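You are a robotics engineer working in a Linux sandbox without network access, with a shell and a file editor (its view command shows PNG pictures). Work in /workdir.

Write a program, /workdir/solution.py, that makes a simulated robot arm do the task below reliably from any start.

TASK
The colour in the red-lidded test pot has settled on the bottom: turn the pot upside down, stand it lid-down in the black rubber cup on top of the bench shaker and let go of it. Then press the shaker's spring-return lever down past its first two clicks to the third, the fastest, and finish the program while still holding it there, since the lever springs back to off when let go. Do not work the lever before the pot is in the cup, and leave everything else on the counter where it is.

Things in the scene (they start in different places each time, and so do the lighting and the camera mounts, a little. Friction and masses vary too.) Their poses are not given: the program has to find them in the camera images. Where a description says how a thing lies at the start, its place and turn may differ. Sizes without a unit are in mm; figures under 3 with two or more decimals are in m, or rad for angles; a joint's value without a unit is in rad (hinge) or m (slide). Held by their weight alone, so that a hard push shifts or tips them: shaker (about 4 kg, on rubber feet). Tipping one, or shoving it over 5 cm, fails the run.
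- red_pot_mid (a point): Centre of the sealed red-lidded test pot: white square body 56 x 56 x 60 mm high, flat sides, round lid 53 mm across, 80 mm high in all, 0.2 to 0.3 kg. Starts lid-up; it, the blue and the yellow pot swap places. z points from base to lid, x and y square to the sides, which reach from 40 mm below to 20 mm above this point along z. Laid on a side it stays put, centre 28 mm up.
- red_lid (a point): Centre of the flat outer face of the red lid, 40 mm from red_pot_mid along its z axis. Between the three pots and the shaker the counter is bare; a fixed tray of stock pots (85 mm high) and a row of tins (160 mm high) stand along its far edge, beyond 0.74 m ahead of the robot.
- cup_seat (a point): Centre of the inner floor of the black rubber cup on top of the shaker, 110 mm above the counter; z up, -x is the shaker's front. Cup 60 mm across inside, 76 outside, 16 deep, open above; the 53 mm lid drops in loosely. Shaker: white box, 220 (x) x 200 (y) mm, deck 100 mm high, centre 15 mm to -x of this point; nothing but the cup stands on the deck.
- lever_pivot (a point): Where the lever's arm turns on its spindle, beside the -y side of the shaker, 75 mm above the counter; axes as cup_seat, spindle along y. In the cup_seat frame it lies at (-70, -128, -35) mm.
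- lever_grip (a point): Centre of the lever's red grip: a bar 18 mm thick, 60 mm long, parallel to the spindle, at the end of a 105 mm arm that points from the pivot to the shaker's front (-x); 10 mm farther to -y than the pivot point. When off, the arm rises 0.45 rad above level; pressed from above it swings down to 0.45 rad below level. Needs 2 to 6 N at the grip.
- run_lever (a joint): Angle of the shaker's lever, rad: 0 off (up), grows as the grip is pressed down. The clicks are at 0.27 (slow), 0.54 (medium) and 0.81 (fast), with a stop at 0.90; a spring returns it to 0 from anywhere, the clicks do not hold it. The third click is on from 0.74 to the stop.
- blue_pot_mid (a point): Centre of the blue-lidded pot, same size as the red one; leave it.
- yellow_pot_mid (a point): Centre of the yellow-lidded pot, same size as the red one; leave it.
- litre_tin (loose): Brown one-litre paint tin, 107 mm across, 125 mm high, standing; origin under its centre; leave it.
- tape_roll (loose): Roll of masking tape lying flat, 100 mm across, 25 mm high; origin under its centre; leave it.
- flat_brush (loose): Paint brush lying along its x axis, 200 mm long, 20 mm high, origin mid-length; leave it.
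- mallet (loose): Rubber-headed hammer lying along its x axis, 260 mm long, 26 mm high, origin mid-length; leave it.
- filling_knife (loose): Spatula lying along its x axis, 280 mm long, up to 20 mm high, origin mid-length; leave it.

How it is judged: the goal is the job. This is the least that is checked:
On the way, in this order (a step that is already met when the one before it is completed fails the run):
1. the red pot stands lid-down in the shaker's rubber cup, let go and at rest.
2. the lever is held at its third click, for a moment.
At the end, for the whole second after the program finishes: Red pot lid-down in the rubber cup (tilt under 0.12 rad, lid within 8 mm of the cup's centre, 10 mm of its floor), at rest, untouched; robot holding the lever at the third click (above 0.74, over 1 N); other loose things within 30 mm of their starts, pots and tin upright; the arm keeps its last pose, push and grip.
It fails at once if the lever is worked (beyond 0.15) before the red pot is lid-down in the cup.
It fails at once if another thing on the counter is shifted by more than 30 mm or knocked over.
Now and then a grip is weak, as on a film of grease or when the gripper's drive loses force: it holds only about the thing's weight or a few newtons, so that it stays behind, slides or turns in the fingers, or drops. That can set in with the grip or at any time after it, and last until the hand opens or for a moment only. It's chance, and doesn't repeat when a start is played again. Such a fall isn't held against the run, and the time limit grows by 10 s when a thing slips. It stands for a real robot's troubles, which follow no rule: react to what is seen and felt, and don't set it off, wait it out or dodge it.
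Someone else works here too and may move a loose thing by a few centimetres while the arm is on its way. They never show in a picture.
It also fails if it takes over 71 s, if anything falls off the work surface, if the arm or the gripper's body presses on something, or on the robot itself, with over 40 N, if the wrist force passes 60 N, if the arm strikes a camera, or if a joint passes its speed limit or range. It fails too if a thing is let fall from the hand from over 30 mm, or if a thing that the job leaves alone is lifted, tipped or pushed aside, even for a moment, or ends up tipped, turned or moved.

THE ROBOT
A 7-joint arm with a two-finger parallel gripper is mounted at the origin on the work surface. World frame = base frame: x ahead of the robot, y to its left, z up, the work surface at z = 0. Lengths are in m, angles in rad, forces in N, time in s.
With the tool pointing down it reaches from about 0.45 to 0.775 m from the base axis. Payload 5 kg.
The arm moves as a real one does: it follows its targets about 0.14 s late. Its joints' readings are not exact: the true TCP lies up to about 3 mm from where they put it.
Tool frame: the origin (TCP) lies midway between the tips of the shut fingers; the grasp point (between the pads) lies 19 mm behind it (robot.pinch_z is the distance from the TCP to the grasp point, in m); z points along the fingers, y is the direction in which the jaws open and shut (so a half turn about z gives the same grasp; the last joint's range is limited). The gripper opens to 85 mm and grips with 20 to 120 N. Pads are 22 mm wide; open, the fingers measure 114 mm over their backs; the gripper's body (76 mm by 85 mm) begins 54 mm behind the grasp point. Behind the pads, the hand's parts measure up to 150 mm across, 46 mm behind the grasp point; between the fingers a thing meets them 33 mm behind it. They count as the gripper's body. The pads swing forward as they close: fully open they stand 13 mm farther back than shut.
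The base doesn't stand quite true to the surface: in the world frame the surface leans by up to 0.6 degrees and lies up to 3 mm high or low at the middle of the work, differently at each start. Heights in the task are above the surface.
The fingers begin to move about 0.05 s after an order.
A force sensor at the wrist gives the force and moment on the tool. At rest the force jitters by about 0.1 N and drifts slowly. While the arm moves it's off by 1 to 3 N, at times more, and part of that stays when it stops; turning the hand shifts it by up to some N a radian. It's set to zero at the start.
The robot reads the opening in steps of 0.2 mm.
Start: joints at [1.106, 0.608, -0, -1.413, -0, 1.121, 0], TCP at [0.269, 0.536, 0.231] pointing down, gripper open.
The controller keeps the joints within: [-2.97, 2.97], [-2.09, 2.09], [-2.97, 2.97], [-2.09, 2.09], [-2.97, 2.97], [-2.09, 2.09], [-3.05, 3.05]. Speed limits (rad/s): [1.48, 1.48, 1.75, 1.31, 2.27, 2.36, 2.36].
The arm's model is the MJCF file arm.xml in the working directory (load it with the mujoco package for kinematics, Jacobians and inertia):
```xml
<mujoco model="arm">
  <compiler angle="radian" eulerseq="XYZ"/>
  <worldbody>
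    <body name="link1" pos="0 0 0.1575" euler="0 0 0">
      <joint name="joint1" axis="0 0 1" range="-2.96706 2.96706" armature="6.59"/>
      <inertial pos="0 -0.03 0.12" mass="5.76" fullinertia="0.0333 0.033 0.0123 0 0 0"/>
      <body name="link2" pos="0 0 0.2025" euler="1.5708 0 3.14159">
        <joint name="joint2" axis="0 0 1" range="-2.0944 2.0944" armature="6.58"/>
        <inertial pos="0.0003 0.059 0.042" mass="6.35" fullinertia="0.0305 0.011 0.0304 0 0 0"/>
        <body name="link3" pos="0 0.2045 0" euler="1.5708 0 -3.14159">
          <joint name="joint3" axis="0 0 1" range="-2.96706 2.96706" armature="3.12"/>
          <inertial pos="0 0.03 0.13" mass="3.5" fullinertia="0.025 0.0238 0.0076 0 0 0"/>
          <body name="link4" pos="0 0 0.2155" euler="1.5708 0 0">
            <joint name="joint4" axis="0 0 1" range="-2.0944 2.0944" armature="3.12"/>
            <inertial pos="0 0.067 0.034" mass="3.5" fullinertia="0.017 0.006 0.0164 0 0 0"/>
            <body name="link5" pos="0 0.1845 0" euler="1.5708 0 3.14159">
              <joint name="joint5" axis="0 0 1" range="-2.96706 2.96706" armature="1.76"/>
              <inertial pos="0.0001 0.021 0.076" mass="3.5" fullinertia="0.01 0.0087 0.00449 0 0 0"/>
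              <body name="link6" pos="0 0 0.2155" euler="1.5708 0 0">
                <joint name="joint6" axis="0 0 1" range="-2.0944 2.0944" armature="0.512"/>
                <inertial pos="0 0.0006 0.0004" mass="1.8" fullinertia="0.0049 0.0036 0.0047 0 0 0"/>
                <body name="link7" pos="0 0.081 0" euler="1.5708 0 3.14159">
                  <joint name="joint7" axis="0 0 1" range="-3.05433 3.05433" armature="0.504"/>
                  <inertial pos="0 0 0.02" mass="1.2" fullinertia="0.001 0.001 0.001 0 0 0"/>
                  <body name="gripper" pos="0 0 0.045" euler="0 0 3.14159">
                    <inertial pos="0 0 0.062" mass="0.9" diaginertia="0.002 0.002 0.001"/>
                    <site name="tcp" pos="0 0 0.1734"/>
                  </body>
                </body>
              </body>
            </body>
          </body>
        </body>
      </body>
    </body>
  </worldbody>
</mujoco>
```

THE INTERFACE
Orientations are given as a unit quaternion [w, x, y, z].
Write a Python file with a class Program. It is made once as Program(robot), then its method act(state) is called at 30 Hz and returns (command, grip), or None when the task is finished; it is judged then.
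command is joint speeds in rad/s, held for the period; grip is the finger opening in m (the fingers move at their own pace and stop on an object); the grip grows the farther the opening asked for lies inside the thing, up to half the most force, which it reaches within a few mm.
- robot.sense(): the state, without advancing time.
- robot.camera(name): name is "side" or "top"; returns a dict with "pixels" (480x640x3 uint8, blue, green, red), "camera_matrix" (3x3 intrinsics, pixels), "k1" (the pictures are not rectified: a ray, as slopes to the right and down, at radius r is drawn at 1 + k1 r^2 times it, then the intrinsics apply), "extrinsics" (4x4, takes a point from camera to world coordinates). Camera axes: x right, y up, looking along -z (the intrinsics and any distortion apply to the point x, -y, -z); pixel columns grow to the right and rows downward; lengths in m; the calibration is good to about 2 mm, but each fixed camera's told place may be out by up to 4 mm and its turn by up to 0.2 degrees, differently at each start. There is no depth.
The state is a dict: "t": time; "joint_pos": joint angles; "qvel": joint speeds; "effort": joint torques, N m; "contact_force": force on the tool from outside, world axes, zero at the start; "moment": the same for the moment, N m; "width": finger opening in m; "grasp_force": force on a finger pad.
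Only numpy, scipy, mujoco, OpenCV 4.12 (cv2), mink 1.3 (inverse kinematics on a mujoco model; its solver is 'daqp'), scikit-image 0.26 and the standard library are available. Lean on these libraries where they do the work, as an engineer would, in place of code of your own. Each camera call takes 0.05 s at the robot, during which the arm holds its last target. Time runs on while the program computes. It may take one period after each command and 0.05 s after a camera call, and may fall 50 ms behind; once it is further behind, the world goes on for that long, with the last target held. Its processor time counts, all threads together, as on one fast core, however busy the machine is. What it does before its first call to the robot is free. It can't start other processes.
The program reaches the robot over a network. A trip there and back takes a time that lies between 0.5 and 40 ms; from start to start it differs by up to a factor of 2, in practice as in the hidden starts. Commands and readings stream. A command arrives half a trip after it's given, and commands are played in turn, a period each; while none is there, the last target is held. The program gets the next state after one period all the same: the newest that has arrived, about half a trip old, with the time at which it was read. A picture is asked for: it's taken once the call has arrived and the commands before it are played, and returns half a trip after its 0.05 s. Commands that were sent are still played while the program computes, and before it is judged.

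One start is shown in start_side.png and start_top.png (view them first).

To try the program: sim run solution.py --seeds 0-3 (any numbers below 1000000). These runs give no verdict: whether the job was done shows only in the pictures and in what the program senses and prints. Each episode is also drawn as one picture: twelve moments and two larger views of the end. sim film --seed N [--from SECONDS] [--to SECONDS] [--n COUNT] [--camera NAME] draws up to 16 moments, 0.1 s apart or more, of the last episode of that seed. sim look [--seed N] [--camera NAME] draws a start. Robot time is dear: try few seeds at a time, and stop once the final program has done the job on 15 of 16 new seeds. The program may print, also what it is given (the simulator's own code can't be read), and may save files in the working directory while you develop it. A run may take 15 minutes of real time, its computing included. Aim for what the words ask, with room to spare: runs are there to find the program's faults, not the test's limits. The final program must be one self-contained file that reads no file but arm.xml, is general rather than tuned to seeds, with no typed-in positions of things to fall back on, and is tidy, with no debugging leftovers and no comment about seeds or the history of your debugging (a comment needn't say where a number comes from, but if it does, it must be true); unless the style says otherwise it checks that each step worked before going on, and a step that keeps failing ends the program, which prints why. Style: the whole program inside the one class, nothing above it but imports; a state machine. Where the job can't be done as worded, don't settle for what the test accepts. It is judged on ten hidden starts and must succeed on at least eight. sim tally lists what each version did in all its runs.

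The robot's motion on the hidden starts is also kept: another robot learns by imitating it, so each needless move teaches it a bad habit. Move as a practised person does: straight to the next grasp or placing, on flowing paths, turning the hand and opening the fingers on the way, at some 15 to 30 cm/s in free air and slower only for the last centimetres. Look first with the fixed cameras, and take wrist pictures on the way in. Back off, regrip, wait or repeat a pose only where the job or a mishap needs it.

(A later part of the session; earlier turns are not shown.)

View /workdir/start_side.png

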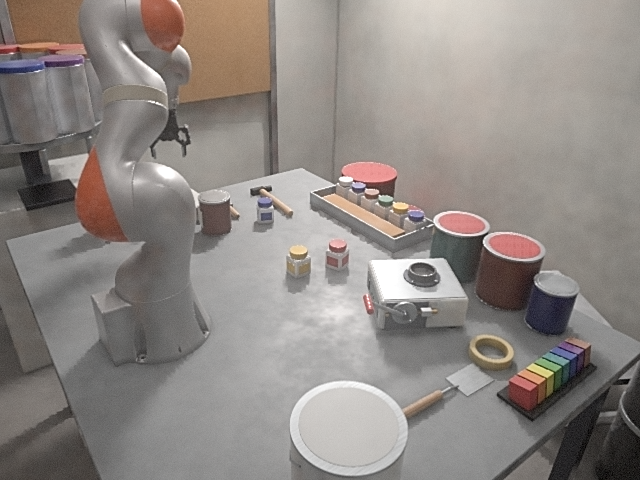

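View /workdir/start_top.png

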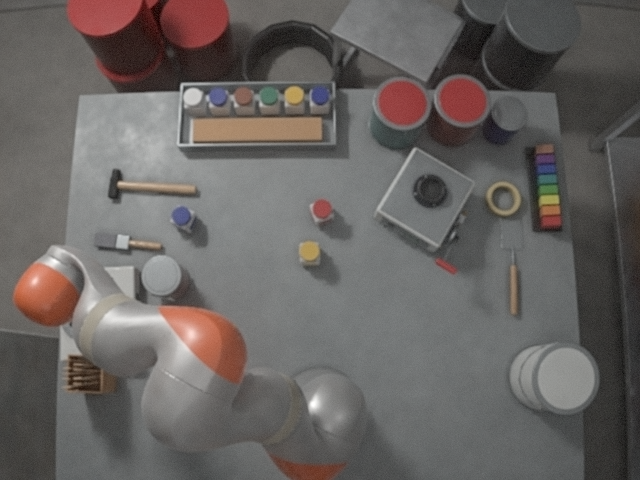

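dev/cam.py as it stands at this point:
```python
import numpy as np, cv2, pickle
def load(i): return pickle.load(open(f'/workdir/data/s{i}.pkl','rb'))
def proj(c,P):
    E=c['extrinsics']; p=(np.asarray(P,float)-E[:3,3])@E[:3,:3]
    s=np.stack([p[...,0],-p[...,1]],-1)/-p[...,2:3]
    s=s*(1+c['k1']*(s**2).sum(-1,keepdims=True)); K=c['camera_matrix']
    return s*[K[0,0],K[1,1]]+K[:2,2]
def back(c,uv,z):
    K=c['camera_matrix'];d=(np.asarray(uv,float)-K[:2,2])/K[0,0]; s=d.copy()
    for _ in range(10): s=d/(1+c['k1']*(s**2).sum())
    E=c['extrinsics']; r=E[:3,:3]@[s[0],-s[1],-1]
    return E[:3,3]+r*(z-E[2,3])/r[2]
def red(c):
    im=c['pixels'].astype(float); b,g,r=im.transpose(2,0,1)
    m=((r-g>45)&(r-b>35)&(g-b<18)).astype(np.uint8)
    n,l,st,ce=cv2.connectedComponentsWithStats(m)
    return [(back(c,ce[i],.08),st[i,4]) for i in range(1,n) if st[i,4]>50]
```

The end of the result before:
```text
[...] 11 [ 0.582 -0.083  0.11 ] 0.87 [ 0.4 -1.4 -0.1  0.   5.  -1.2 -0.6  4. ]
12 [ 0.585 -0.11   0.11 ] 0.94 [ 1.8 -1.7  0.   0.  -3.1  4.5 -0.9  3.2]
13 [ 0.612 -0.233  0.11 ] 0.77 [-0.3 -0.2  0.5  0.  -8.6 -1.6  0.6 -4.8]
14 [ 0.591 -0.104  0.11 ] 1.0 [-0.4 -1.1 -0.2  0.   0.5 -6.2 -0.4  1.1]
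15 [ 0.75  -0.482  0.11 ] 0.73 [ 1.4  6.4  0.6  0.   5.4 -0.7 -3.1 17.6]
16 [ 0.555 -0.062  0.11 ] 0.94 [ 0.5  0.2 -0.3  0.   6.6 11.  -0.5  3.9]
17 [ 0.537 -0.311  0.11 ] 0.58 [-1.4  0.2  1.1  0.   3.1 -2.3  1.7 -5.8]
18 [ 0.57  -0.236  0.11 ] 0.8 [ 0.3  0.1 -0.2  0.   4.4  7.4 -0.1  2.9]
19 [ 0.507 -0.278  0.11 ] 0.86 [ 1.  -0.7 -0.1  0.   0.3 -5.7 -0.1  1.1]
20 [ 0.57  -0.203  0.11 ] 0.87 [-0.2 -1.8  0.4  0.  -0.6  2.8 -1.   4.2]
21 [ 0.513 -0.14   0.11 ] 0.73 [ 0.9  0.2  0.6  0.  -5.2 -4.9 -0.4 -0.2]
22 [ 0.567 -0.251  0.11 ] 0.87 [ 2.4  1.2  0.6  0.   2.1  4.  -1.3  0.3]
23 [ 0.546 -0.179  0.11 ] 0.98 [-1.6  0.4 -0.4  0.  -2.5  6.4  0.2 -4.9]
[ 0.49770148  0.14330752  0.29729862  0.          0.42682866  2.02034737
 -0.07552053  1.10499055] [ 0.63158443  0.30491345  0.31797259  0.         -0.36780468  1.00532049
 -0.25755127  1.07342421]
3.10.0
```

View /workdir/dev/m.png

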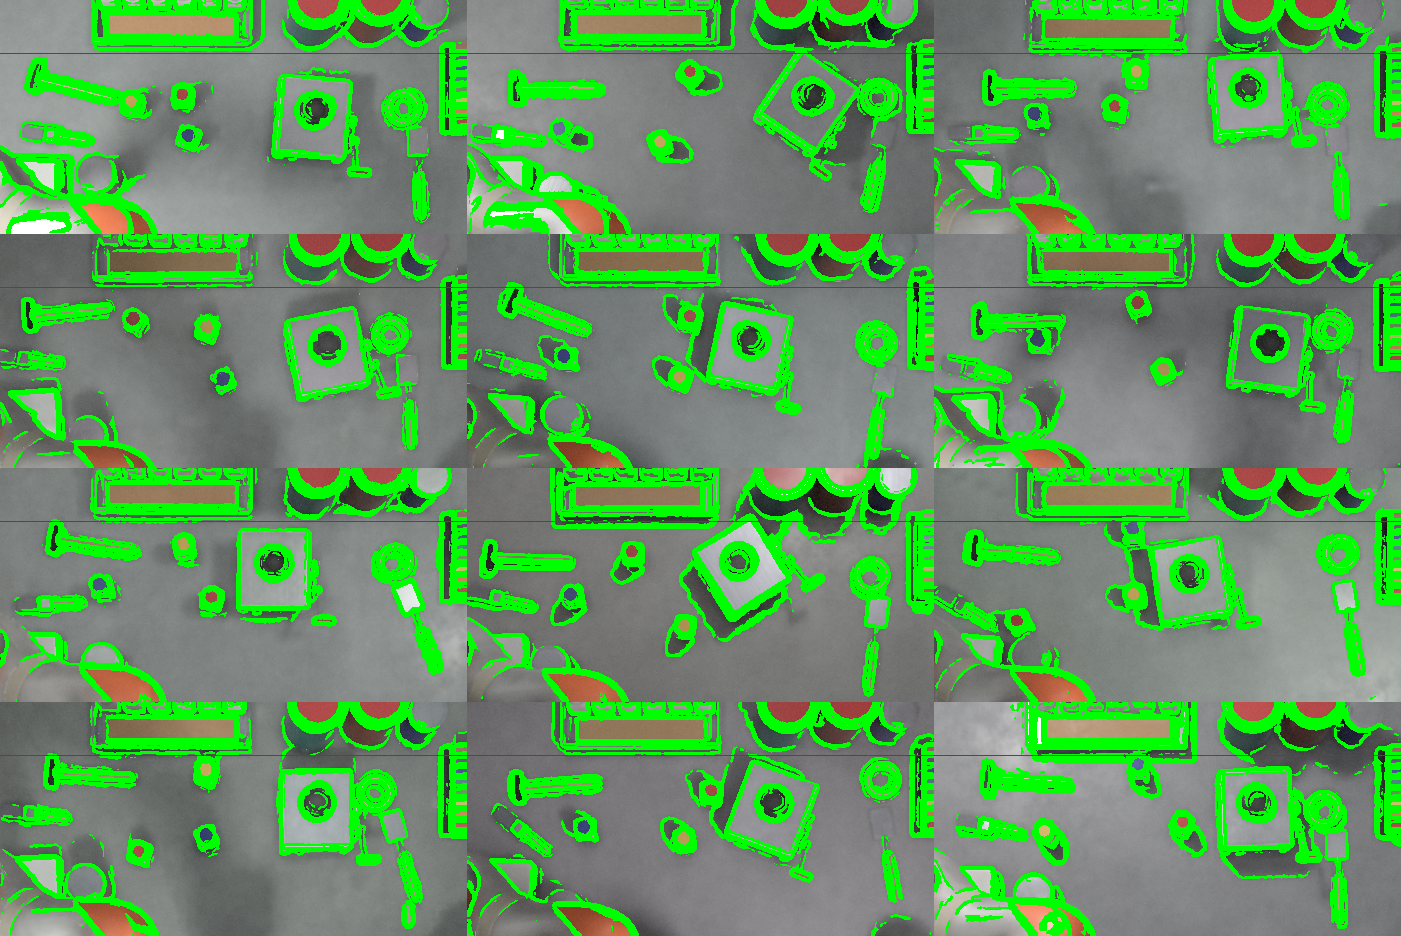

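```bash
cd /workdir; cat > solution.py <<'E'
import itertools
from types import SimpleNamespace

import cv2
import mink
import mujoco
import numpy as np
from scipy.interpolate import CubicSpline
from scipy.optimize import approx_fprime, least_squares
from scipy.spatial.transform import Rotation


class Program:
    """Stands the red pot lid-down in the shaker's cup, then holds the lever at its third click.

    The hand cannot lie level so near the counter, so the pot is turned in two quarter turns:
    a leaning grip lays it on its side, the open hand swings over to its base end, and a second
    leaning grip stands it in the cup. Each grip is planned from where the pot is seen, so a pot
    that was moved, slipped or fell is dealt with by the same states:

        look -> reach -> grip -> carry -> (align) -> lower -> release -> look ...
        ... release -> to_lever -> press -> hold -> done

    Poses are 4x4 matrices; the hand's pose is that of the grasp point.
    """

    DT = 1 / 30
    UP = np.array([0.0, 0.0, 1.0])
    MAX_TRIES = 6

    # Robot
    JOINT_SPEED = 0.7 * np.array([1.48, 1.48, 1.75, 1.31, 2.27, 2.36, 2.36])
    SHOULDER = np.array([0.0, 0.0, 0.36])
    UPPER_ARM, FOREARM, WRIST_TO_GRASP = 0.42, 0.40, 0.281
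    OPEN, SQUEEZE, SHUT = 0.085, 0.044, 0.0
    GRIP_DEPTH = 0.030      # most of the pot that may lie behind the grasp point
    MAX_LEAN = np.radians(62)

    # Motion: mean speeds, distances and forces
    SPEED, TURN_SPEED, CREEP = 0.21, 1.1, 0.018
    STANDOFF = 0.065
    MIN_GAP, GOOD_GAP = 0.008, 0.035
    TOUCH, BUMP = 3.5, 12.0

    # Things
    POT_WIDTH, POT_HALF_HEIGHT, LID_RADIUS = 0.056, 0.04, 0.0265
    SEAT_HEIGHT, CUP_DEPTH = 0.11, 0.016
    HOVER = 0.028           # lid above the cup's floor while it is lined up
    PIVOT = np.array([-0.070, -0.138, -0.035])      # in the cup's frame, in line with the grip
    LEVER_ARM, LEVER_RISE, BAR_RADIUS = 0.105, 0.45, 0.009
    LEVER_GOAL, LEVER_ENOUGH = 0.84, 0.78
    FAR_EDGE = 0.74
    TOOL_SLOTS = 10

    # Blur of each camera's pictures in pixels: colour, brightness
    BLUR = {"top": (2.0, 1.1), "side": (1.7, 0.6)}

    def __init__(self, robot):
        cv2.setNumThreads(1)
        self.robot = robot
        self.arm = mujoco.MjModel.from_xml_path("arm.xml")
        self.arm_data = mujoco.MjData(self.arm)
        self.ik = mink.Configuration(self.arm)
        self.ik_goal = mink.FrameTask("tcp", "site", position_cost=1.0, orientation_cost=0.3)
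        self.ik_elbow = mink.PostureTask(self.arm, cost=[0, 0, 0.01, 0, 0, 0, 0])
        self.ik_elbow.set_target(np.zeros(7))
        self.ik_limits = [mink.ConfigurationLimit(self.arm, min_distance_from_limits=0.04)]
        self._build_scene()
        self.pinch = robot.pinch_z

        self.state, self.entered, self.now = "look", 0.0, None
        self.target = None              # joint target built up from the commands sent
        self.opening = self.OPEN
        self.move = None
        self.forces = []
        self.tries = {}
        self.camera_shift = {name: np.zeros(3) for name in self.BLUR}
        self.hand_offset = np.zeros(3)  # where the cameras see the hand, less where the joints put it
        self.cup = self.pot = self.held = self.goal = None
        self.counter = 0.0
        self.others = {}
        self.slips = 0

    # ------------------------------------------------------------------ state machine

    def act(self, state):
        self.now = state
        if self.target is None:
            self.target = np.array(state["joint_pos"])
        self.forces = self.forces[-11:] + [np.array(state["contact_force"])]
        wanted = getattr(self, "_state_" + self.state)()
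        if self.state in ("done", "failed"):
            return None
        speed = np.zeros(7) if wanted is None else (wanted - self.target) / self.DT
        speed /= max(1.0, np.max(np.abs(speed) / (1.2 * self.JOINT_SPEED)))
        self.target = self.target + speed * self.DT
        return speed, self.opening

    def _enter(self, state, move=None):
        """Switch state; with a move, start it and return its first joint target."""
        self.state, self.entered, self.move = state, self.now["t"], move
        return None if move is None else self._advance()

    def _elapsed(self):
        return self.now["t"] - self.entered

    def _fail(self, why):
        print(f"Giving up at {self.now['t']:.1f} s: {why}")
        self.state = "failed"

    def _retry(self, why):
        """Count a mishap; False, ending the program, once it has happened too often."""
        self.tries[why] = self.tries.get(why, 0) + 1
        print(f"{self.now['t']:.1f} s: {why}")
        if self.tries[why] >= self.MAX_TRIES:
            self._fail(f"{why}, {self.MAX_TRIES} times")
        return self.state != "failed"

    def _back_off(self, why):
        """Open the hand and draw it back, to look again from there."""
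        if self._retry(why):
            hand = self._hand(self.target)
            self.held, self.opening = None, self.OPEN
            self._enter("clear")
            self.move = self._line(hand, self._shifted(hand, -self.STANDOFF * hand[:3, 2]))
            return np.array(self.now["joint_pos"])

    def _state_clear(self):
        if self._elapsed() < 0.25:
            return None
        return self._enter("look") if self._arrived() else self._advance()

    def _state_look(self):
        """Find everything, then set off for the next grip, or for the lever."""
        views = self._pictures("top", "side")
        if self.cup is None:
            if not self._find_shaker(views):
                self._retry("the shaker is not to be seen")
                return None
            self._find_far_edge(views[0])
        self._update_surroundings(views)
        pot = self._find_pot(views)
        if pot is None:
            return self._step_aside("the red pot is not to be seen")
        if self.held is not None:
            self._note_hand_offset(pot)
        self.pot, self.held = pot, None
        if self._seated(pot):
            return self._go_to_lever()
        move = self._plan_grip()
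        if move is None:
            return self._step_aside("no clear way to grip the pot")
        return self._enter("reach", move)

    def _step_aside(self, why):
        """Raise the hand out of the cameras' way, and after that swing it to the side."""
        if not self._retry(why):
            return None
        hand = self._hand(self.target)
        if hand[2, 3] < 0.2:
            end = self._shifted(hand, (0.24 - hand[2, 3]) * self.UP)
            move = self._path(self.target, end, leave=-self.STANDOFF * hand[:3, 2])
        else:
            swing = self._pose(self._turn(self.UP, 0.45 if self.target[0] < 0.5 else -0.45))
            move = self._path(self.target, swing @ hand)
        self.held = None
        if move is not None:
            self._enter("clear")
            self.move = move

    def _state_reach(self):
        if self._bumped():
            return self._back_off("the hand met something on its way to the pot")
        camera = self._picture_due()
        if camera and self._scene_changed(camera) and self._retry("something was moved"):
            return self._enter("brake", self._brake())
        return self._enter("grip") if self.move.t >= self.move.duration else self._advance()

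    def _state_brake(self):
        return self._enter("look") if self._arrived() else self._advance()

    def _state_grip(self):
        self.opening = self.SQUEEZE
        settled = self._elapsed() > 0.3 and self.now["grasp_force"] > 30
        if not settled and self._elapsed() < 1.0:
            return None
        if not self._holding():
            return self._back_off("the fingers did not close on the pot's sides")
        self.held = self._centred(np.linalg.inv(self._hand(self.target)) @ self.pot)
        self.slips = 0
        return self._go_to_place(lift=True)

    def _go_to_place(self, lift=False):
        plan = self._plan_place(self.target, self.held, lift, as_it_hangs=self.slips >= 2)
        plan = plan or self._plan_place(self.target, self.held, lift, as_it_hangs=True)
        if plan is None:
            return self._fail("there is nowhere to put the pot down")
        self.goal = plan
        return self._enter("carry", plan.move)

    def _state_carry(self):
        if not self._holding():
            return self._lost_pot()
        if self._bumped():
            return self._enter("inspect")
        camera = self._picture_due()
        if camera and self._slipped(camera):
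            return self._enter("inspect", self._brake())
        if self.move.t < self.move.duration:
            return self._advance()
        return self._enter("inspect") if self.goal.in_cup else self._start_lowering()

    def _lost_pot(self):
        if self._retry("the pot slipped out of the fingers"):
            self.held, self.opening = None, self.OPEN
            return self._enter("brake", self._brake())

    def _state_inspect(self):
        """With the arm at rest, see how the pot lies in the hand; over the cup, line it up."""
        if not self._holding():
            return self._lost_pot()
        if not self._arrived():
            return None if self.move is None else self._advance()
        views = self._pictures("top", "side")
        hand = self._hand(self.now["joint_pos"])
        self._update_surroundings(views)
        pot = self._find_held_pot(views, hand @ self.held)
        if pot is None:
            self._retry("the pot is not to be seen in the hand")
            pot = hand @ self.held
        turned = self._angle(pot, hand @ self.held)
        self.held = np.linalg.inv(hand) @ pot
        lid = self._lid_from_seat(pot)
        over_cup = np.hypot(*lid[:2]) < 0.012 and lid[2] > self.CUP_DEPTH and turned < 0.12
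        if self.goal.in_cup and over_cup:
            return self._start_lowering()
        self.slips += turned >= 0.12
        if self._retry("the pot is not where it should be in the hand"):
            return self._go_to_place()

    def _start_lowering(self):
        hand = self._hand(self.target)
        pot = hand @ self.held
        if self.goal.in_cup:
            axis = np.cross(pot[:3, 2], -self.UP)
            pot = self._pose(Rotation.from_rotvec(axis).as_matrix() @ pot[:3, :3],
                             self.cup[:3, 3] + self.POT_HALF_HEIGHT * self.UP)
        else:
            pot = self.goal.pot
        self.goal.hand = pot @ np.linalg.inv(self.held)
        return self._enter("lower", self._descent(hand, self.goal.hand))

    def _state_lower(self):
        if not self._holding():
            return self._lost_pot()
        touched = self._force_change()[2] > self.TOUCH
        if not touched and not self._arrived():
            return self._advance()
        joints = np.array(self.now["joint_pos"])
        height = self._hand(joints)[2, 3] - self.goal.hand[2, 3]
        if self.goal.in_cup and height > self.CUP_DEPTH / 2:
            if self._retry("the lid caught on the cup's rim"):
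                hand = self._hand(self.target)
                lifted = self._shifted(self._hand(joints), 0.006 * self.UP)
                return self._enter("inspect", self._line(hand, lifted))
            return None
        self._enter("release")
        return joints

    def _state_release(self):
        self.opening = self.OPEN
        if self.now["width"] < self.POT_WIDTH + 0.012:
            if self._elapsed() > 2.0:
                self._fail("the fingers do not open")
            return None
        self.pot = self._hand(self.target) @ self.held
        if not self.goal.in_cup:
            return self._enter("look")
        self.held = None
        return self._go_to_lever()

    def _go_to_lever(self):
        move = self._plan_lever()
        if move is None:
            return self._step_aside("no clear way to the lever")
        return self._enter("to_lever", move)

    def _state_to_lever(self):
        if self._bumped():
            return self._back_off("the hand met something on its way to the lever")
        camera = self._picture_due()
        if camera and not self._still_seated(camera):
            if self._retry("the pot is not standing in the cup"):
                return self._enter("brake", self._brake())
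            return None
        if self.move.t > self.move.free:
            self.opening = self.SHUT
        if self.move.t < self.move.duration:
            return self._advance()
        self.unloaded, self.lever_goal = self.forces[-1], self.LEVER_GOAL
        return self._enter("press", self._lever_stroke(None, self.lever_goal))

    def _state_press(self):
        if (self.forces[-1] - self.unloaded)[2] > self.BUMP:
            self._enter("hold")
            return np.array(self.now["joint_pos"])
        return self._enter("hold") if self._arrived() else self._advance()

    def _state_hold(self):
        """Check by sight and by feel that the lever is down, and finish holding it."""
        if self._elapsed() < 0.3:
            return None
        angle = self._lever_angle(self._pictures("side")[0])
        push = (np.mean(self.forces[-5:], axis=0) - self.unloaded)[2]
        if angle >= self.LEVER_ENOUGH and push > 1.0:
            print(f"Done: the pot is in the cup and the lever is held at {angle:.2f} rad with {push:.1f} N.")
            return self._enter("done")
        if angle < 0.5:
            return self._back_off("the lever slipped from under the fingers")
        if self._retry("the lever is short of its third click"):
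            start, self.lever_goal = self.lever_goal, self.lever_goal + 0.04
            return self._enter("press", self._lever_stroke(start, self.lever_goal))

    # ------------------------------------------------------------------ feeling

    def _holding(self):
        return abs(self.now["width"] - self.POT_WIDTH) < 0.006

    def _force_change(self):
        """The wrist force against its level a third of a second ago, which takes out the drift."""
        return self.forces[-1] - np.mean(self.forces[:3], axis=0)

    def _bumped(self):
        return self._elapsed() > 0.4 and np.linalg.norm(self._force_change()) > self.BUMP

    # ------------------------------------------------------------------ geometry

    @staticmethod
    def _pose(rotation=np.eye(3), position=(0, 0, 0)):
        pose = np.eye(4)
        pose[:3, :3], pose[:3, 3] = rotation, position
        return pose

    @staticmethod
    def _turn(axis, angle):
        return cv2.Rodrigues(np.asarray(axis, float) * angle)[0]

    @staticmethod
    def _apply(pose, points):
        return points @ pose[:3, :3].T + pose[:3, 3]

    @staticmethod
    def _angle(a, b):
        return np.arccos(np.clip((np.sum(a[:3, :3] * b[:3, :3]) - 1) / 2, -1, 1))

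    def _shifted(self, pose, shift):
        return self._pose(pose[:3, :3], pose[:3, 3] + shift)

    def _centred(self, held):
        """A pot's pose in the hand once the jaws have squared and centred it."""
        sides = held[:3, :2]
        side = sides[:, np.argmax(np.abs(sides[1]))]
        square = self._turn(np.cross(side, [0, np.sign(side[1]), 0]), 1.0)
        return self._pose(square @ held[:3, :3], held[:3, 3] * [1, 0, 1])

    def _lid_from_seat(self, pot):
        return pot[:3, 3] + self.POT_HALF_HEIGHT * pot[:3, 2] - self.cup[:3, 3]

    def _seated(self, pot):
        lid = self._lid_from_seat(pot)
        return pot[2, 2] < -np.cos(0.15) and np.hypot(*lid[:2]) < 0.01 and abs(lid[2]) < 0.008

    def _bar(self, angle):
        """Centre of the lever's grip, in the cup's frame."""
        rise = self.LEVER_RISE - angle
        return self.PIVOT + self.LEVER_ARM * np.array([-np.cos(rise), 0, np.sin(rise)])

    def _resting_poses(self, kind, turns):
        """Poses at the origin of a pot that is "upright", "inverted" or "lying"."""
        tip, span = {"upright": (0, np.pi / 2), "inverted": (np.pi, np.pi / 2),
                     "lying": (np.pi / 2, 2 * np.pi)}[kind]
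        height = self.POT_WIDTH / 2 if kind == "lying" else self.POT_HALF_HEIGHT
        return [self._pose(self._turn(self.UP, yaw) @ self._turn([0, 1, 0], tip), height * self.UP)
                for yaw in np.linspace(0, span, turns, endpoint=False)]

    # ------------------------------------------------------------------ kinematics and moves

    def _hand(self, joints):
        self.arm_data.qpos[:] = joints
        mujoco.mj_kinematics(self.arm, self.arm_data)
        tcp = self.arm_data.site("tcp")
        rotation = tcp.xmat.reshape(3, 3)
        return self._pose(rotation, tcp.xpos - self.pinch * rotation[:, 2] + self.hand_offset)

    def _solve(self, joints, hand):
        tcp = self._shifted(hand, self.pinch * hand[:3, 2] - self.hand_offset)
        self.ik_goal.set_target(mink.SE3.from_matrix(tcp))
        self.ik.update(joints)
        for _ in range(10):
            step = mink.solve_ik(self.ik, [self.ik_goal, self.ik_elbow], 1.0, "daqp",
                                 damping=1e-6, limits=self.ik_limits)
            self.ik.integrate_inplace(step, 1.0)
            if np.abs(step).max() < 0.01:
                reached = np.abs(self.ik_goal.compute_error(self.ik)).max() < 0.002
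                return self.ik.q.copy() if reached else None
        return None

    def _within_reach(self, hands):
        """Quick test of many hand poses: elbow and wrist bent neither too much nor too little."""
        pointing = hands[..., :3, 2]
        wrist = hands[..., :3, 3] - self.WRIST_TO_GRASP * pointing - self.SHOULDER
        span = np.linalg.norm(wrist, axis=-1)
        cosine = (span ** 2 + self.FOREARM ** 2 - self.UPPER_ARM ** 2) / (2 * span * self.FOREARM)
        radius = np.linalg.norm(wrist[..., :2], axis=-1)
        slope = np.arctan2(wrist[..., 2], radius) - np.arccos(np.clip(cosine, -1, 1))
        outward = np.sum(wrist[..., :2] * pointing[..., :2], axis=-1) / radius
        bend = np.arccos(np.clip(np.cos(slope) * outward + np.sin(slope) * pointing[..., 2], -1, 1))
        return (span > 0.432) & (span < 0.79) & (bend > 0.35) & (bend < 1.98)

    def _travel_time(self, a, b):
        """Rough time between (arrays of) hand poses, for ranking them."""
        distance = np.linalg.norm(a[..., :3, 3] - b[..., :3, 3], axis=-1)
        trace = np.sum(a[..., :3, :3] * b[..., :3, :3], axis=(-1, -2))
        turn = np.arccos(np.clip((trace - 1) / 2, -1, 1))
        return np.hypot(distance / self.SPEED, turn / self.TURN_SPEED)

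    @staticmethod
    def _ramp(t, start, length):
        return (1 - np.cos(np.pi * np.clip((t - start) / length, 0, 1))) / 2

    def _trace(self, joints, times, hands, ends="clamped"):
        """A joint trajectory through timed hand poses, slowed to suit the joints; None if out of reach."""
        knots = [joints]
        for hand in hands[1:]:
            knots.append(self._solve(knots[-1], hand))
            if knots[-1] is None:
                return None
        spline = CubicSpline(times, knots, bc_type=ends)
        speeds = np.abs(spline(np.linspace(0, times[-1], 60), 1))
        pace = 1 / max(1.0, np.max(speeds / self.JOINT_SPEED))
        return SimpleNamespace(spline=spline, pace=pace, t=0.0, duration=times[-1],
                               end=knots[-1], pictures=[])

    def _blend(self, start, end, leave, arrive, arch):
        """Timed hand poses of one flowing move: overlapping strokes out, across and in."""
        across = end[:3, 3] - arrive - start[:3, 3] - leave
        turn = Rotation.from_matrix(end[:3, :3] @ start[:3, :3].T).as_rotvec()
        t_out, t_in = 0.7 * np.any(leave), 0.85 * np.any(arrive)
        t_across = max(np.hypot(np.linalg.norm(across), 2 * arch) / self.SPEED,
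                       np.linalg.norm(turn) / self.TURN_SPEED, 0.7)
        begin, begin_in = 0.35 * t_out, 0.35 * t_out + t_across - 0.5 * t_in
        total = max(begin + t_across, begin_in + t_in)
        times = np.linspace(0, total, int(total / 0.14) + 2)
        hands = []
        for t in times:
            part = self._ramp(t, begin, t_across)
            hump = np.sin(np.pi * np.clip((t - begin) / t_across, 0, 1)) ** 2
            shift = (leave * self._ramp(t, 0, t_out or 1) + across * part + arch * hump * self.UP
                     + arrive * self._ramp(t, begin_in, t_in or 1))
            hands.append(self._pose(self._turn(turn, part) @ start[:3, :3], start[:3, 3] + shift))
        return times, hands

    def _path(self, joints, end, leave=np.zeros(3), arrive=np.zeros(3), gap=None, arches=(0, 0.03, 0.06, 0.11)):
        """The lowest flowing move to `end` along which `gap(hand)` shows room, or None."""
        start = self._hand(joints)
        for arch in arches:
            times, hands = self._blend(start, end, leave, arrive, arch)
            if gap is not None and not self._clear(hands, gap):
                continue
            move = self._trace(joints, times, hands)
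            if move is not None and move.pace > 0.5:
                move.hands = hands
                return move
        return None

    def _clear(self, hands, gap):
        """True if a path keeps well clear, coming closer only towards its two ends."""
        gaps = np.array([gap(hand) for hand in hands])
        places = np.array([hand[:3, 3] for hand in hands])
        near = [gaps[i] - 0.004 + 0.12 * np.linalg.norm(places - places[i], axis=1) for i in (0, -1)]
        return bool(np.all(gaps >= np.minimum(0.022, np.minimum(*near))))

    def _line(self, start, end):
        """A short straight move from the present target; a standstill if it is out of reach."""
        times, hands = self._blend(start, end, np.zeros(3), np.zeros(3), 0)
        return self._trace(self.target, times, hands) or self._trace(self.target, times[:2], [start] * 2)

    def _descent(self, start, end):
        """Line up over `end` while sinking slowly, on to a little below it."""
        shift = end[:3, 3] - start[:3, 3]
        turn = Rotation.from_matrix(end[:3, :3] @ start[:3, :3].T).as_rotvec()
        times = np.linspace(0, max(0.012 - shift[2], 0.012) / self.CREEP, 14)
        hands = [self._pose(self._turn(turn, part) @ start[:3, :3],
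                            start[:3, 3] + part * shift * [1, 1, 0] - self.CREEP * t * self.UP)
                 for t, part in zip(times, self._ramp(times, 0, 0.35))]
        return self._trace(self.target, times, hands, "natural") or self._line(start, end)

    def _brake(self):
        """Come smoothly to rest along the present move."""
        move = self.move
        times = np.linspace(0, 0.25, 4)
        along = np.minimum(move.t + move.pace * (times - 2 * times ** 2), move.duration)
        return SimpleNamespace(spline=CubicSpline(times, move.spline(along)), pace=1.0, t=0.0,
                               duration=times[-1], pictures=[])

    def _advance(self):
        self.move.t = min(self.move.t + self.move.pace * self.DT, self.move.duration)
        return self.move.spline(self.move.t)

    def _arrived(self):
        if self.move is not None and self.move.t < self.move.duration:
            return False
        return np.abs(self.now["qvel"]).max() < 0.02

    def _picture_due(self):
        if self.move.pictures and self.move.t >= self.move.pictures[0][0]:
            return self.move.pictures.pop(0)[1]
        return None

    # ------------------------------------------------------------------ model of the scene

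    def _build_scene(self):
        """Simple shapes for the hand and the things, for clearances and lines of sight.

        Group 0 hides what is behind it, group 1 is also reddish, group 2 is not looked at.
        """
        fingers = "".join(
            f'<geom name="pad{s}" size=".0115 .0075 .026" pos="0 {s * .05} -.012"/>'
            f'<geom name="knuckle{s}" size=".0135 .0125 .012" pos="0 {s * .055} -.032"/>' for s in (-1, 1))
        tools = "".join(f'<body name="tool{i}" mocap="true" pos="0 0 -1">'
                        f'<geom name="tool{i}" size=".2 .2 .013" group="2"/></body>'
                        for i in range(self.TOOL_SLOTS))
        self.scene = mujoco.MjModel.from_xml_string(f"""
        <mujoco><option><flag midphase="disable" multiccd="disable"/></option>
        <default><geom type="box" contype="0" conaffinity="3" margin="{self.GOOD_GAP / 2}"/>
          <default class="hand"><geom contype="1" conaffinity="0"/></default>
          <default class="link"><geom conaffinity="0" group="1"/></default></default>
        <worldbody>
          <geom name="counter" type="plane" size="2 2 1" conaffinity="1" group="2"/>
          <geom type="capsule" size=".12 .18" pos="0 0 .18" group="1"/>
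          <geom name="rim" size=".2 1 .02" pos="{self.FAR_EDGE + .2} 0 .02" group="2"/>
          <body name="stock" mocap="true"><geom size=".2 1 .0425" pos=".2 0 .0425" group="2"/></body>
          <body name="tins" mocap="true"><geom size=".2 1 .08" pos=".2 -1 .08" group="2"/></body>
          <body name="tin" mocap="true" pos="0 0 -1">
            <geom type="cylinder" size=".062 .0625" pos="0 0 .0625" group="1"/></body>
          <body name="blue" mocap="true" pos="0 0 -1">
            <geom type="cylinder" size=".039 .04" pos="0 0 .04"/></body>
          <body name="yellow" mocap="true" pos="0 0 -1">
            <geom type="cylinder" size=".039 .04" pos="0 0 .04"/></body>
          <body name="shaker" mocap="true" pos="0 0 -1">
            <geom size=".11 .1 .05" pos="-.015 0 -.06"/>
            <geom name="cup" type="cylinder" size=".038 .013" pos="0 0 .003"/>
            <geom size=".08 .02 .035" pos="-.05 -.12 -.035" group="2"/>
            <geom name="bar" size=".012 .033 .012" pos="{" ".join(map(str, self._bar(0)))}" group="1"/></body>
          {tools}
          <body name="upper_arm" mocap="true"><geom class="link" type="capsule" size=".085 .21" pos="0 0 .21"/></body>
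          <body name="forearm" mocap="true"><geom class="link" type="capsule" size=".08 .2" pos="0 0 .2"/></body>
          <body name="pot"><freejoint/>
            <geom name="pot" size=".028 .028 .03" pos="0 0 -.01" contype="2" conaffinity="1" group="2"/>
            <geom name="lid" type="cylinder" size=".0265 .01" pos="0 0 .03" contype="2" conaffinity="1" group="2"/>
          </body>
          <body name="hand" childclass="hand"><freejoint/>{fingers}
            <geom size=".02 .075 .0325" pos="0 0 -.0725"/>
            <geom size=".038 .043 .05" pos="0 0 -.104"/>
            <geom type="cylinder" size=".055 .04" pos="0 0 -.19"/>
            <geom type="sphere" size=".09" pos="0 0 -.275" group="1"/></body>
        </worldbody></mujoco>""")
        self.scene_data = mujoco.MjData(self.scene)
        # The fingers are meant to work close to the pot, the counter and the low things on it.
        self.slack = np.zeros(self.scene.ngeom)
        for name in ["counter", "rim"] + [f"tool{i}" for i in range(self.TOOL_SLOTS)]:
            self.slack[self.scene.geom(name).id] = 0.012
        self.is_pot = self.scene.geom_bodyid == self.scene.body("pot").id
        self.is_hand = self.scene.geom_bodyid == self.scene.body("hand").id

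    def _put(self, name, pose):
        body = self.scene.body(name)
        quat = np.empty(4)
        mujoco.mju_mat2Quat(quat, pose[:3, :3].ravel())
        if body.mocapid[0] >= 0:
            self.scene_data.mocap_pos[body.mocapid[0]] = pose[:3, 3]
            self.scene_data.mocap_quat[body.mocapid[0]] = quat
        else:
            self.scene_data.joint(body.jntadr[0]).qpos[:] = np.concatenate([pose[:3, 3], quat])

    def _set_fingers(self, width):
        for side in (-1, 1):
            self.scene.geom(f"pad{side}").pos[1] = side * (width / 2 + 0.0075)
            self.scene.geom(f"knuckle{side}").pos[1] = side * (width / 2 + 0.0125)

    def _gap(self, hand, pot, carried):
        """Least room round the hand, and round the pot too if it is carried."""
        self._put("hand", hand)
        self._put("pot", pot)
        mujoco.mj_kinematics(self.scene, self.scene_data)
        mujoco.mj_collision(self.scene, self.scene_data)
        pairs, gaps = self.scene_data.contact.geom, self.scene_data.contact.dist
        with_pot, with_hand = self.is_pot[pairs].any(axis=1), self.is_hand[pairs].any(axis=1)
        gaps = gaps + self.slack[pairs].sum(axis=1) * with_hand + 0.012 * (with_pot & with_hand)
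        counted = ~(with_pot & with_hand) if carried else with_hand
        return np.min(gaps[counted], initial=self.GOOD_GAP)

    def _crowding(self, gap):
        """Cost, in seconds of travel, of working with little room."""
        return np.inf if gap < self.MIN_GAP else 3.0 * (1 - gap / self.GOOD_GAP) ** 2

    # ------------------------------------------------------------------ planning

    def _grips(self):
        """Hand poses in the pot's frame: jaws on two flat sides, leaning in from an edge."""
        outline = np.array([[0.028, 0.02], [self.LID_RADIUS, 0.04], [0.028, -0.04]])
        for lean, cost in ((45, 0), (35, 0.4), (55, 0.4), (25, 1.2), (90, 2), (135, 0), (125, 0.4), (145, 0.4)):
            back = np.array([np.sin(np.radians(lean)), np.cos(np.radians(lean))])
            point = np.array([0.006, 0.0 if lean < 90 else -0.018])
            point += back * max(0, np.max((outline - point) @ back) - self.GRIP_DEPTH)
            tool = np.array([[-back[1], 0, -back[0]], [0, 1, 0], [back[0], 0, -back[1]]])
            for side, flip in itertools.product(range(4), range(2)):
                around = self._pose(self._turn(self.UP, side * np.pi / 2))
                grip = self._pose(tool @ self._turn(self.UP, flip * np.pi), [point[0], 0, point[1]])
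                yield around @ grip, cost

    def _fits_cup(self, held):
        return held[2, 2] > np.cos(self.MAX_LEAN)

    def _regrip(self, held):
        """The grip on a lying pot's base end that the open hand can swing over to."""
        first = np.linalg.inv(held)
        return min((grip for grip, cost in self.grips if cost == 0 and self._fits_cup(np.linalg.inv(grip))),
                   key=lambda grip: self._angle(grip, first))

    def _cup_poses(self):
        upside_down = self._turn([0, 1, 0], np.pi)
        return np.array([self._pose(self._turn(self.UP, yaw) @ upside_down,
                                    self.cup[:3, 3] + self.POT_HALF_HEIGHT * self.UP)
                         for yaw in np.linspace(0, 2 * np.pi, 24, endpoint=False)])

    def _cup_costs(self, pots, held):
        """Cost of each pose in the cup: reach, then whether the hand hides the lid from a camera."""
        hands = pots @ np.linalg.inv(held)
        costs = np.where(self._within_reach(hands), 0.0, np.inf)
        for eye in self.eyes.values():
            towards = (eye - self.cup[:3, 3])[:2]
            costs += 2.0 * np.maximum(-hands[:, :2, 2] @ towards / np.linalg.norm(towards) - 0.1, 0)
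        return hands, costs

    def _bare_spots(self):
        """Places on the counter between the pots and the shaker, with room for a pot."""
        left = max([self.pot[1, 3]] + [place[1] for place in self.others.values()])
        spots = [np.array([x, y, self.counter]) for x in np.arange(0.38, self.FAR_EDGE - 0.05, 0.04)
                 for y in np.arange(self.cup[1, 3], left, 0.04)]
        spots.append(np.array([*self.pot[:2, 3], self.counter]))
        away = self._pose(position=2 * self.UP)
        standing = self._pose(position=self.POT_HALF_HEIGHT * self.UP)
        return [spot for spot in spots if self._gap(away, self._shifted(standing, spot), True) > 0.03]

    def _placements(self, hand, held, as_it_hangs=False):
        """Where a pot held like this could go next: (cost, pose, in the cup?), cheapest first."""
        grip = np.linalg.inv(held)
        in_cup = self._fits_cup(held) and not as_it_hangs
        regrip = None
        if in_cup:
            pots = self._cup_poses()
            hands, costs = self._cup_costs(pots, held)
        else:
            pot = hand @ held
            faces = np.vstack([np.eye(3), -np.eye(3)])
            lean = -faces @ grip[:3, 2]
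            rank = faces @ pot[2, :3] if as_it_hangs else lean - 2 * np.abs(faces[:, 2])
            top = faces[np.argmax(rank - 9 * (lean < 0.4))]
            level = Rotation.align_vectors([self.UP], [pot[:3, :3] @ top])[0].as_matrix() @ pot[:3, :3]
            height = self.POT_HALF_HEIGHT if top[2] else self.POT_WIDTH / 2
            turns = [self._turn(self.UP, yaw) @ level for yaw in np.linspace(0, 2 * np.pi, 18, endpoint=False)]
            pots = np.tile(np.array([self._pose(turn) for turn in turns]), (len(self.spots), 1, 1))
            pots[:, :3, 3] = np.repeat(np.reshape(self.spots, (-1, 3)), len(turns), axis=0) + height * self.UP
            hands = pots @ grip
            costs = np.where(self._within_reach(hands), 0.0, np.inf)
            if not top[2] and not as_it_hangs:
                regrip = self._regrip(held)
                ends, end_costs = self._cup_costs(self._cup_poses(), np.linalg.inv(regrip))
                onward = self._travel_time((pots @ regrip)[:, None], ends[None]) + end_costs
                costs += np.where(self._within_reach(pots @ regrip), onward.min(axis=1), np.inf)
        costs = costs + self._travel_time(hand, hands)
        found = []
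        for i in np.argsort(costs):
            if not np.isfinite(costs[i]) or (len(found) >= 4 and costs[i] > found[3].cost):
                break
            raised = self.HOVER * self.UP * in_cup
            gap = min(self._gap(hands[i], self._shifted(pots[i], 3 * raised), True),
                      self.GOOD_GAP if regrip is None else self._gap(pots[i] @ regrip, pots[i], True))
            if gap >= self.MIN_GAP:
                found.append(SimpleNamespace(cost=costs[i] + self._crowding(gap), pot=pots[i],
                                             in_cup=in_cup, regrip=regrip))
                found.sort(key=lambda place: place.cost)
        return found[:4]

    def _carry_path(self, joints, held, place, lift):
        hover = (self.HOVER if place.in_cup else 0.010) * self.UP
        end = self._shifted(place.pot, hover) @ np.linalg.inv(held)

        def gap(hand):
            pot = hand @ held
            underside = pot[2, 3] - np.abs(pot[2, :3]) @ [0.028, 0.028, 0.04] - self.counter
            return min(self._gap(hand, pot, True), underside + 0.012)

        for rise in (0.04, 0.09, 0.14):
            move = self._path(joints, end, rise * self.UP * (lift or rise > 0.04),
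                              (-0.02 if place.in_cup else -0.03) * self.UP, gap, (0, 0.03))
            if move is not None:
                move.pictures = [] if place.in_cup else [(move.duration - 0.45, self._best_camera(move, held))]
                return move
        return None

    def _plan_place(self, joints, held, lift, as_it_hangs=False, places=None):
        """The best placement whose move, and the regrip after it, the arm can make."""
        self._set_fingers(self.OPEN)
        for place in places or self._placements(self._hand(joints), held, as_it_hangs):
            place.move = self._carry_path(joints, held, place, lift)
            if place.move is None:
                continue
            if place.regrip is None:
                return place
            swing = self._path(place.move.end, place.pot @ place.regrip, arches=(0,))
            if swing is not None:
                return place
        return None

    def _reach_path(self, end):
        hand = self._hand(self.target)

        def gap(pose):
            return self._gap(pose, self.pot, False)

        near = np.linalg.norm(hand[:3, 3] - self.pot[:3, 3])
        if near < 0.12:
            move = self._path(self.target, end, gap=gap, arches=(0,))
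            if move is not None:
                return move
        leave = -self.STANDOFF * hand[:3, 2] * (near < 0.07)
        for way_in in (end[:3, 2], -self.UP):
            move = self._path(self.target, end, leave, self.STANDOFF * way_in, gap)
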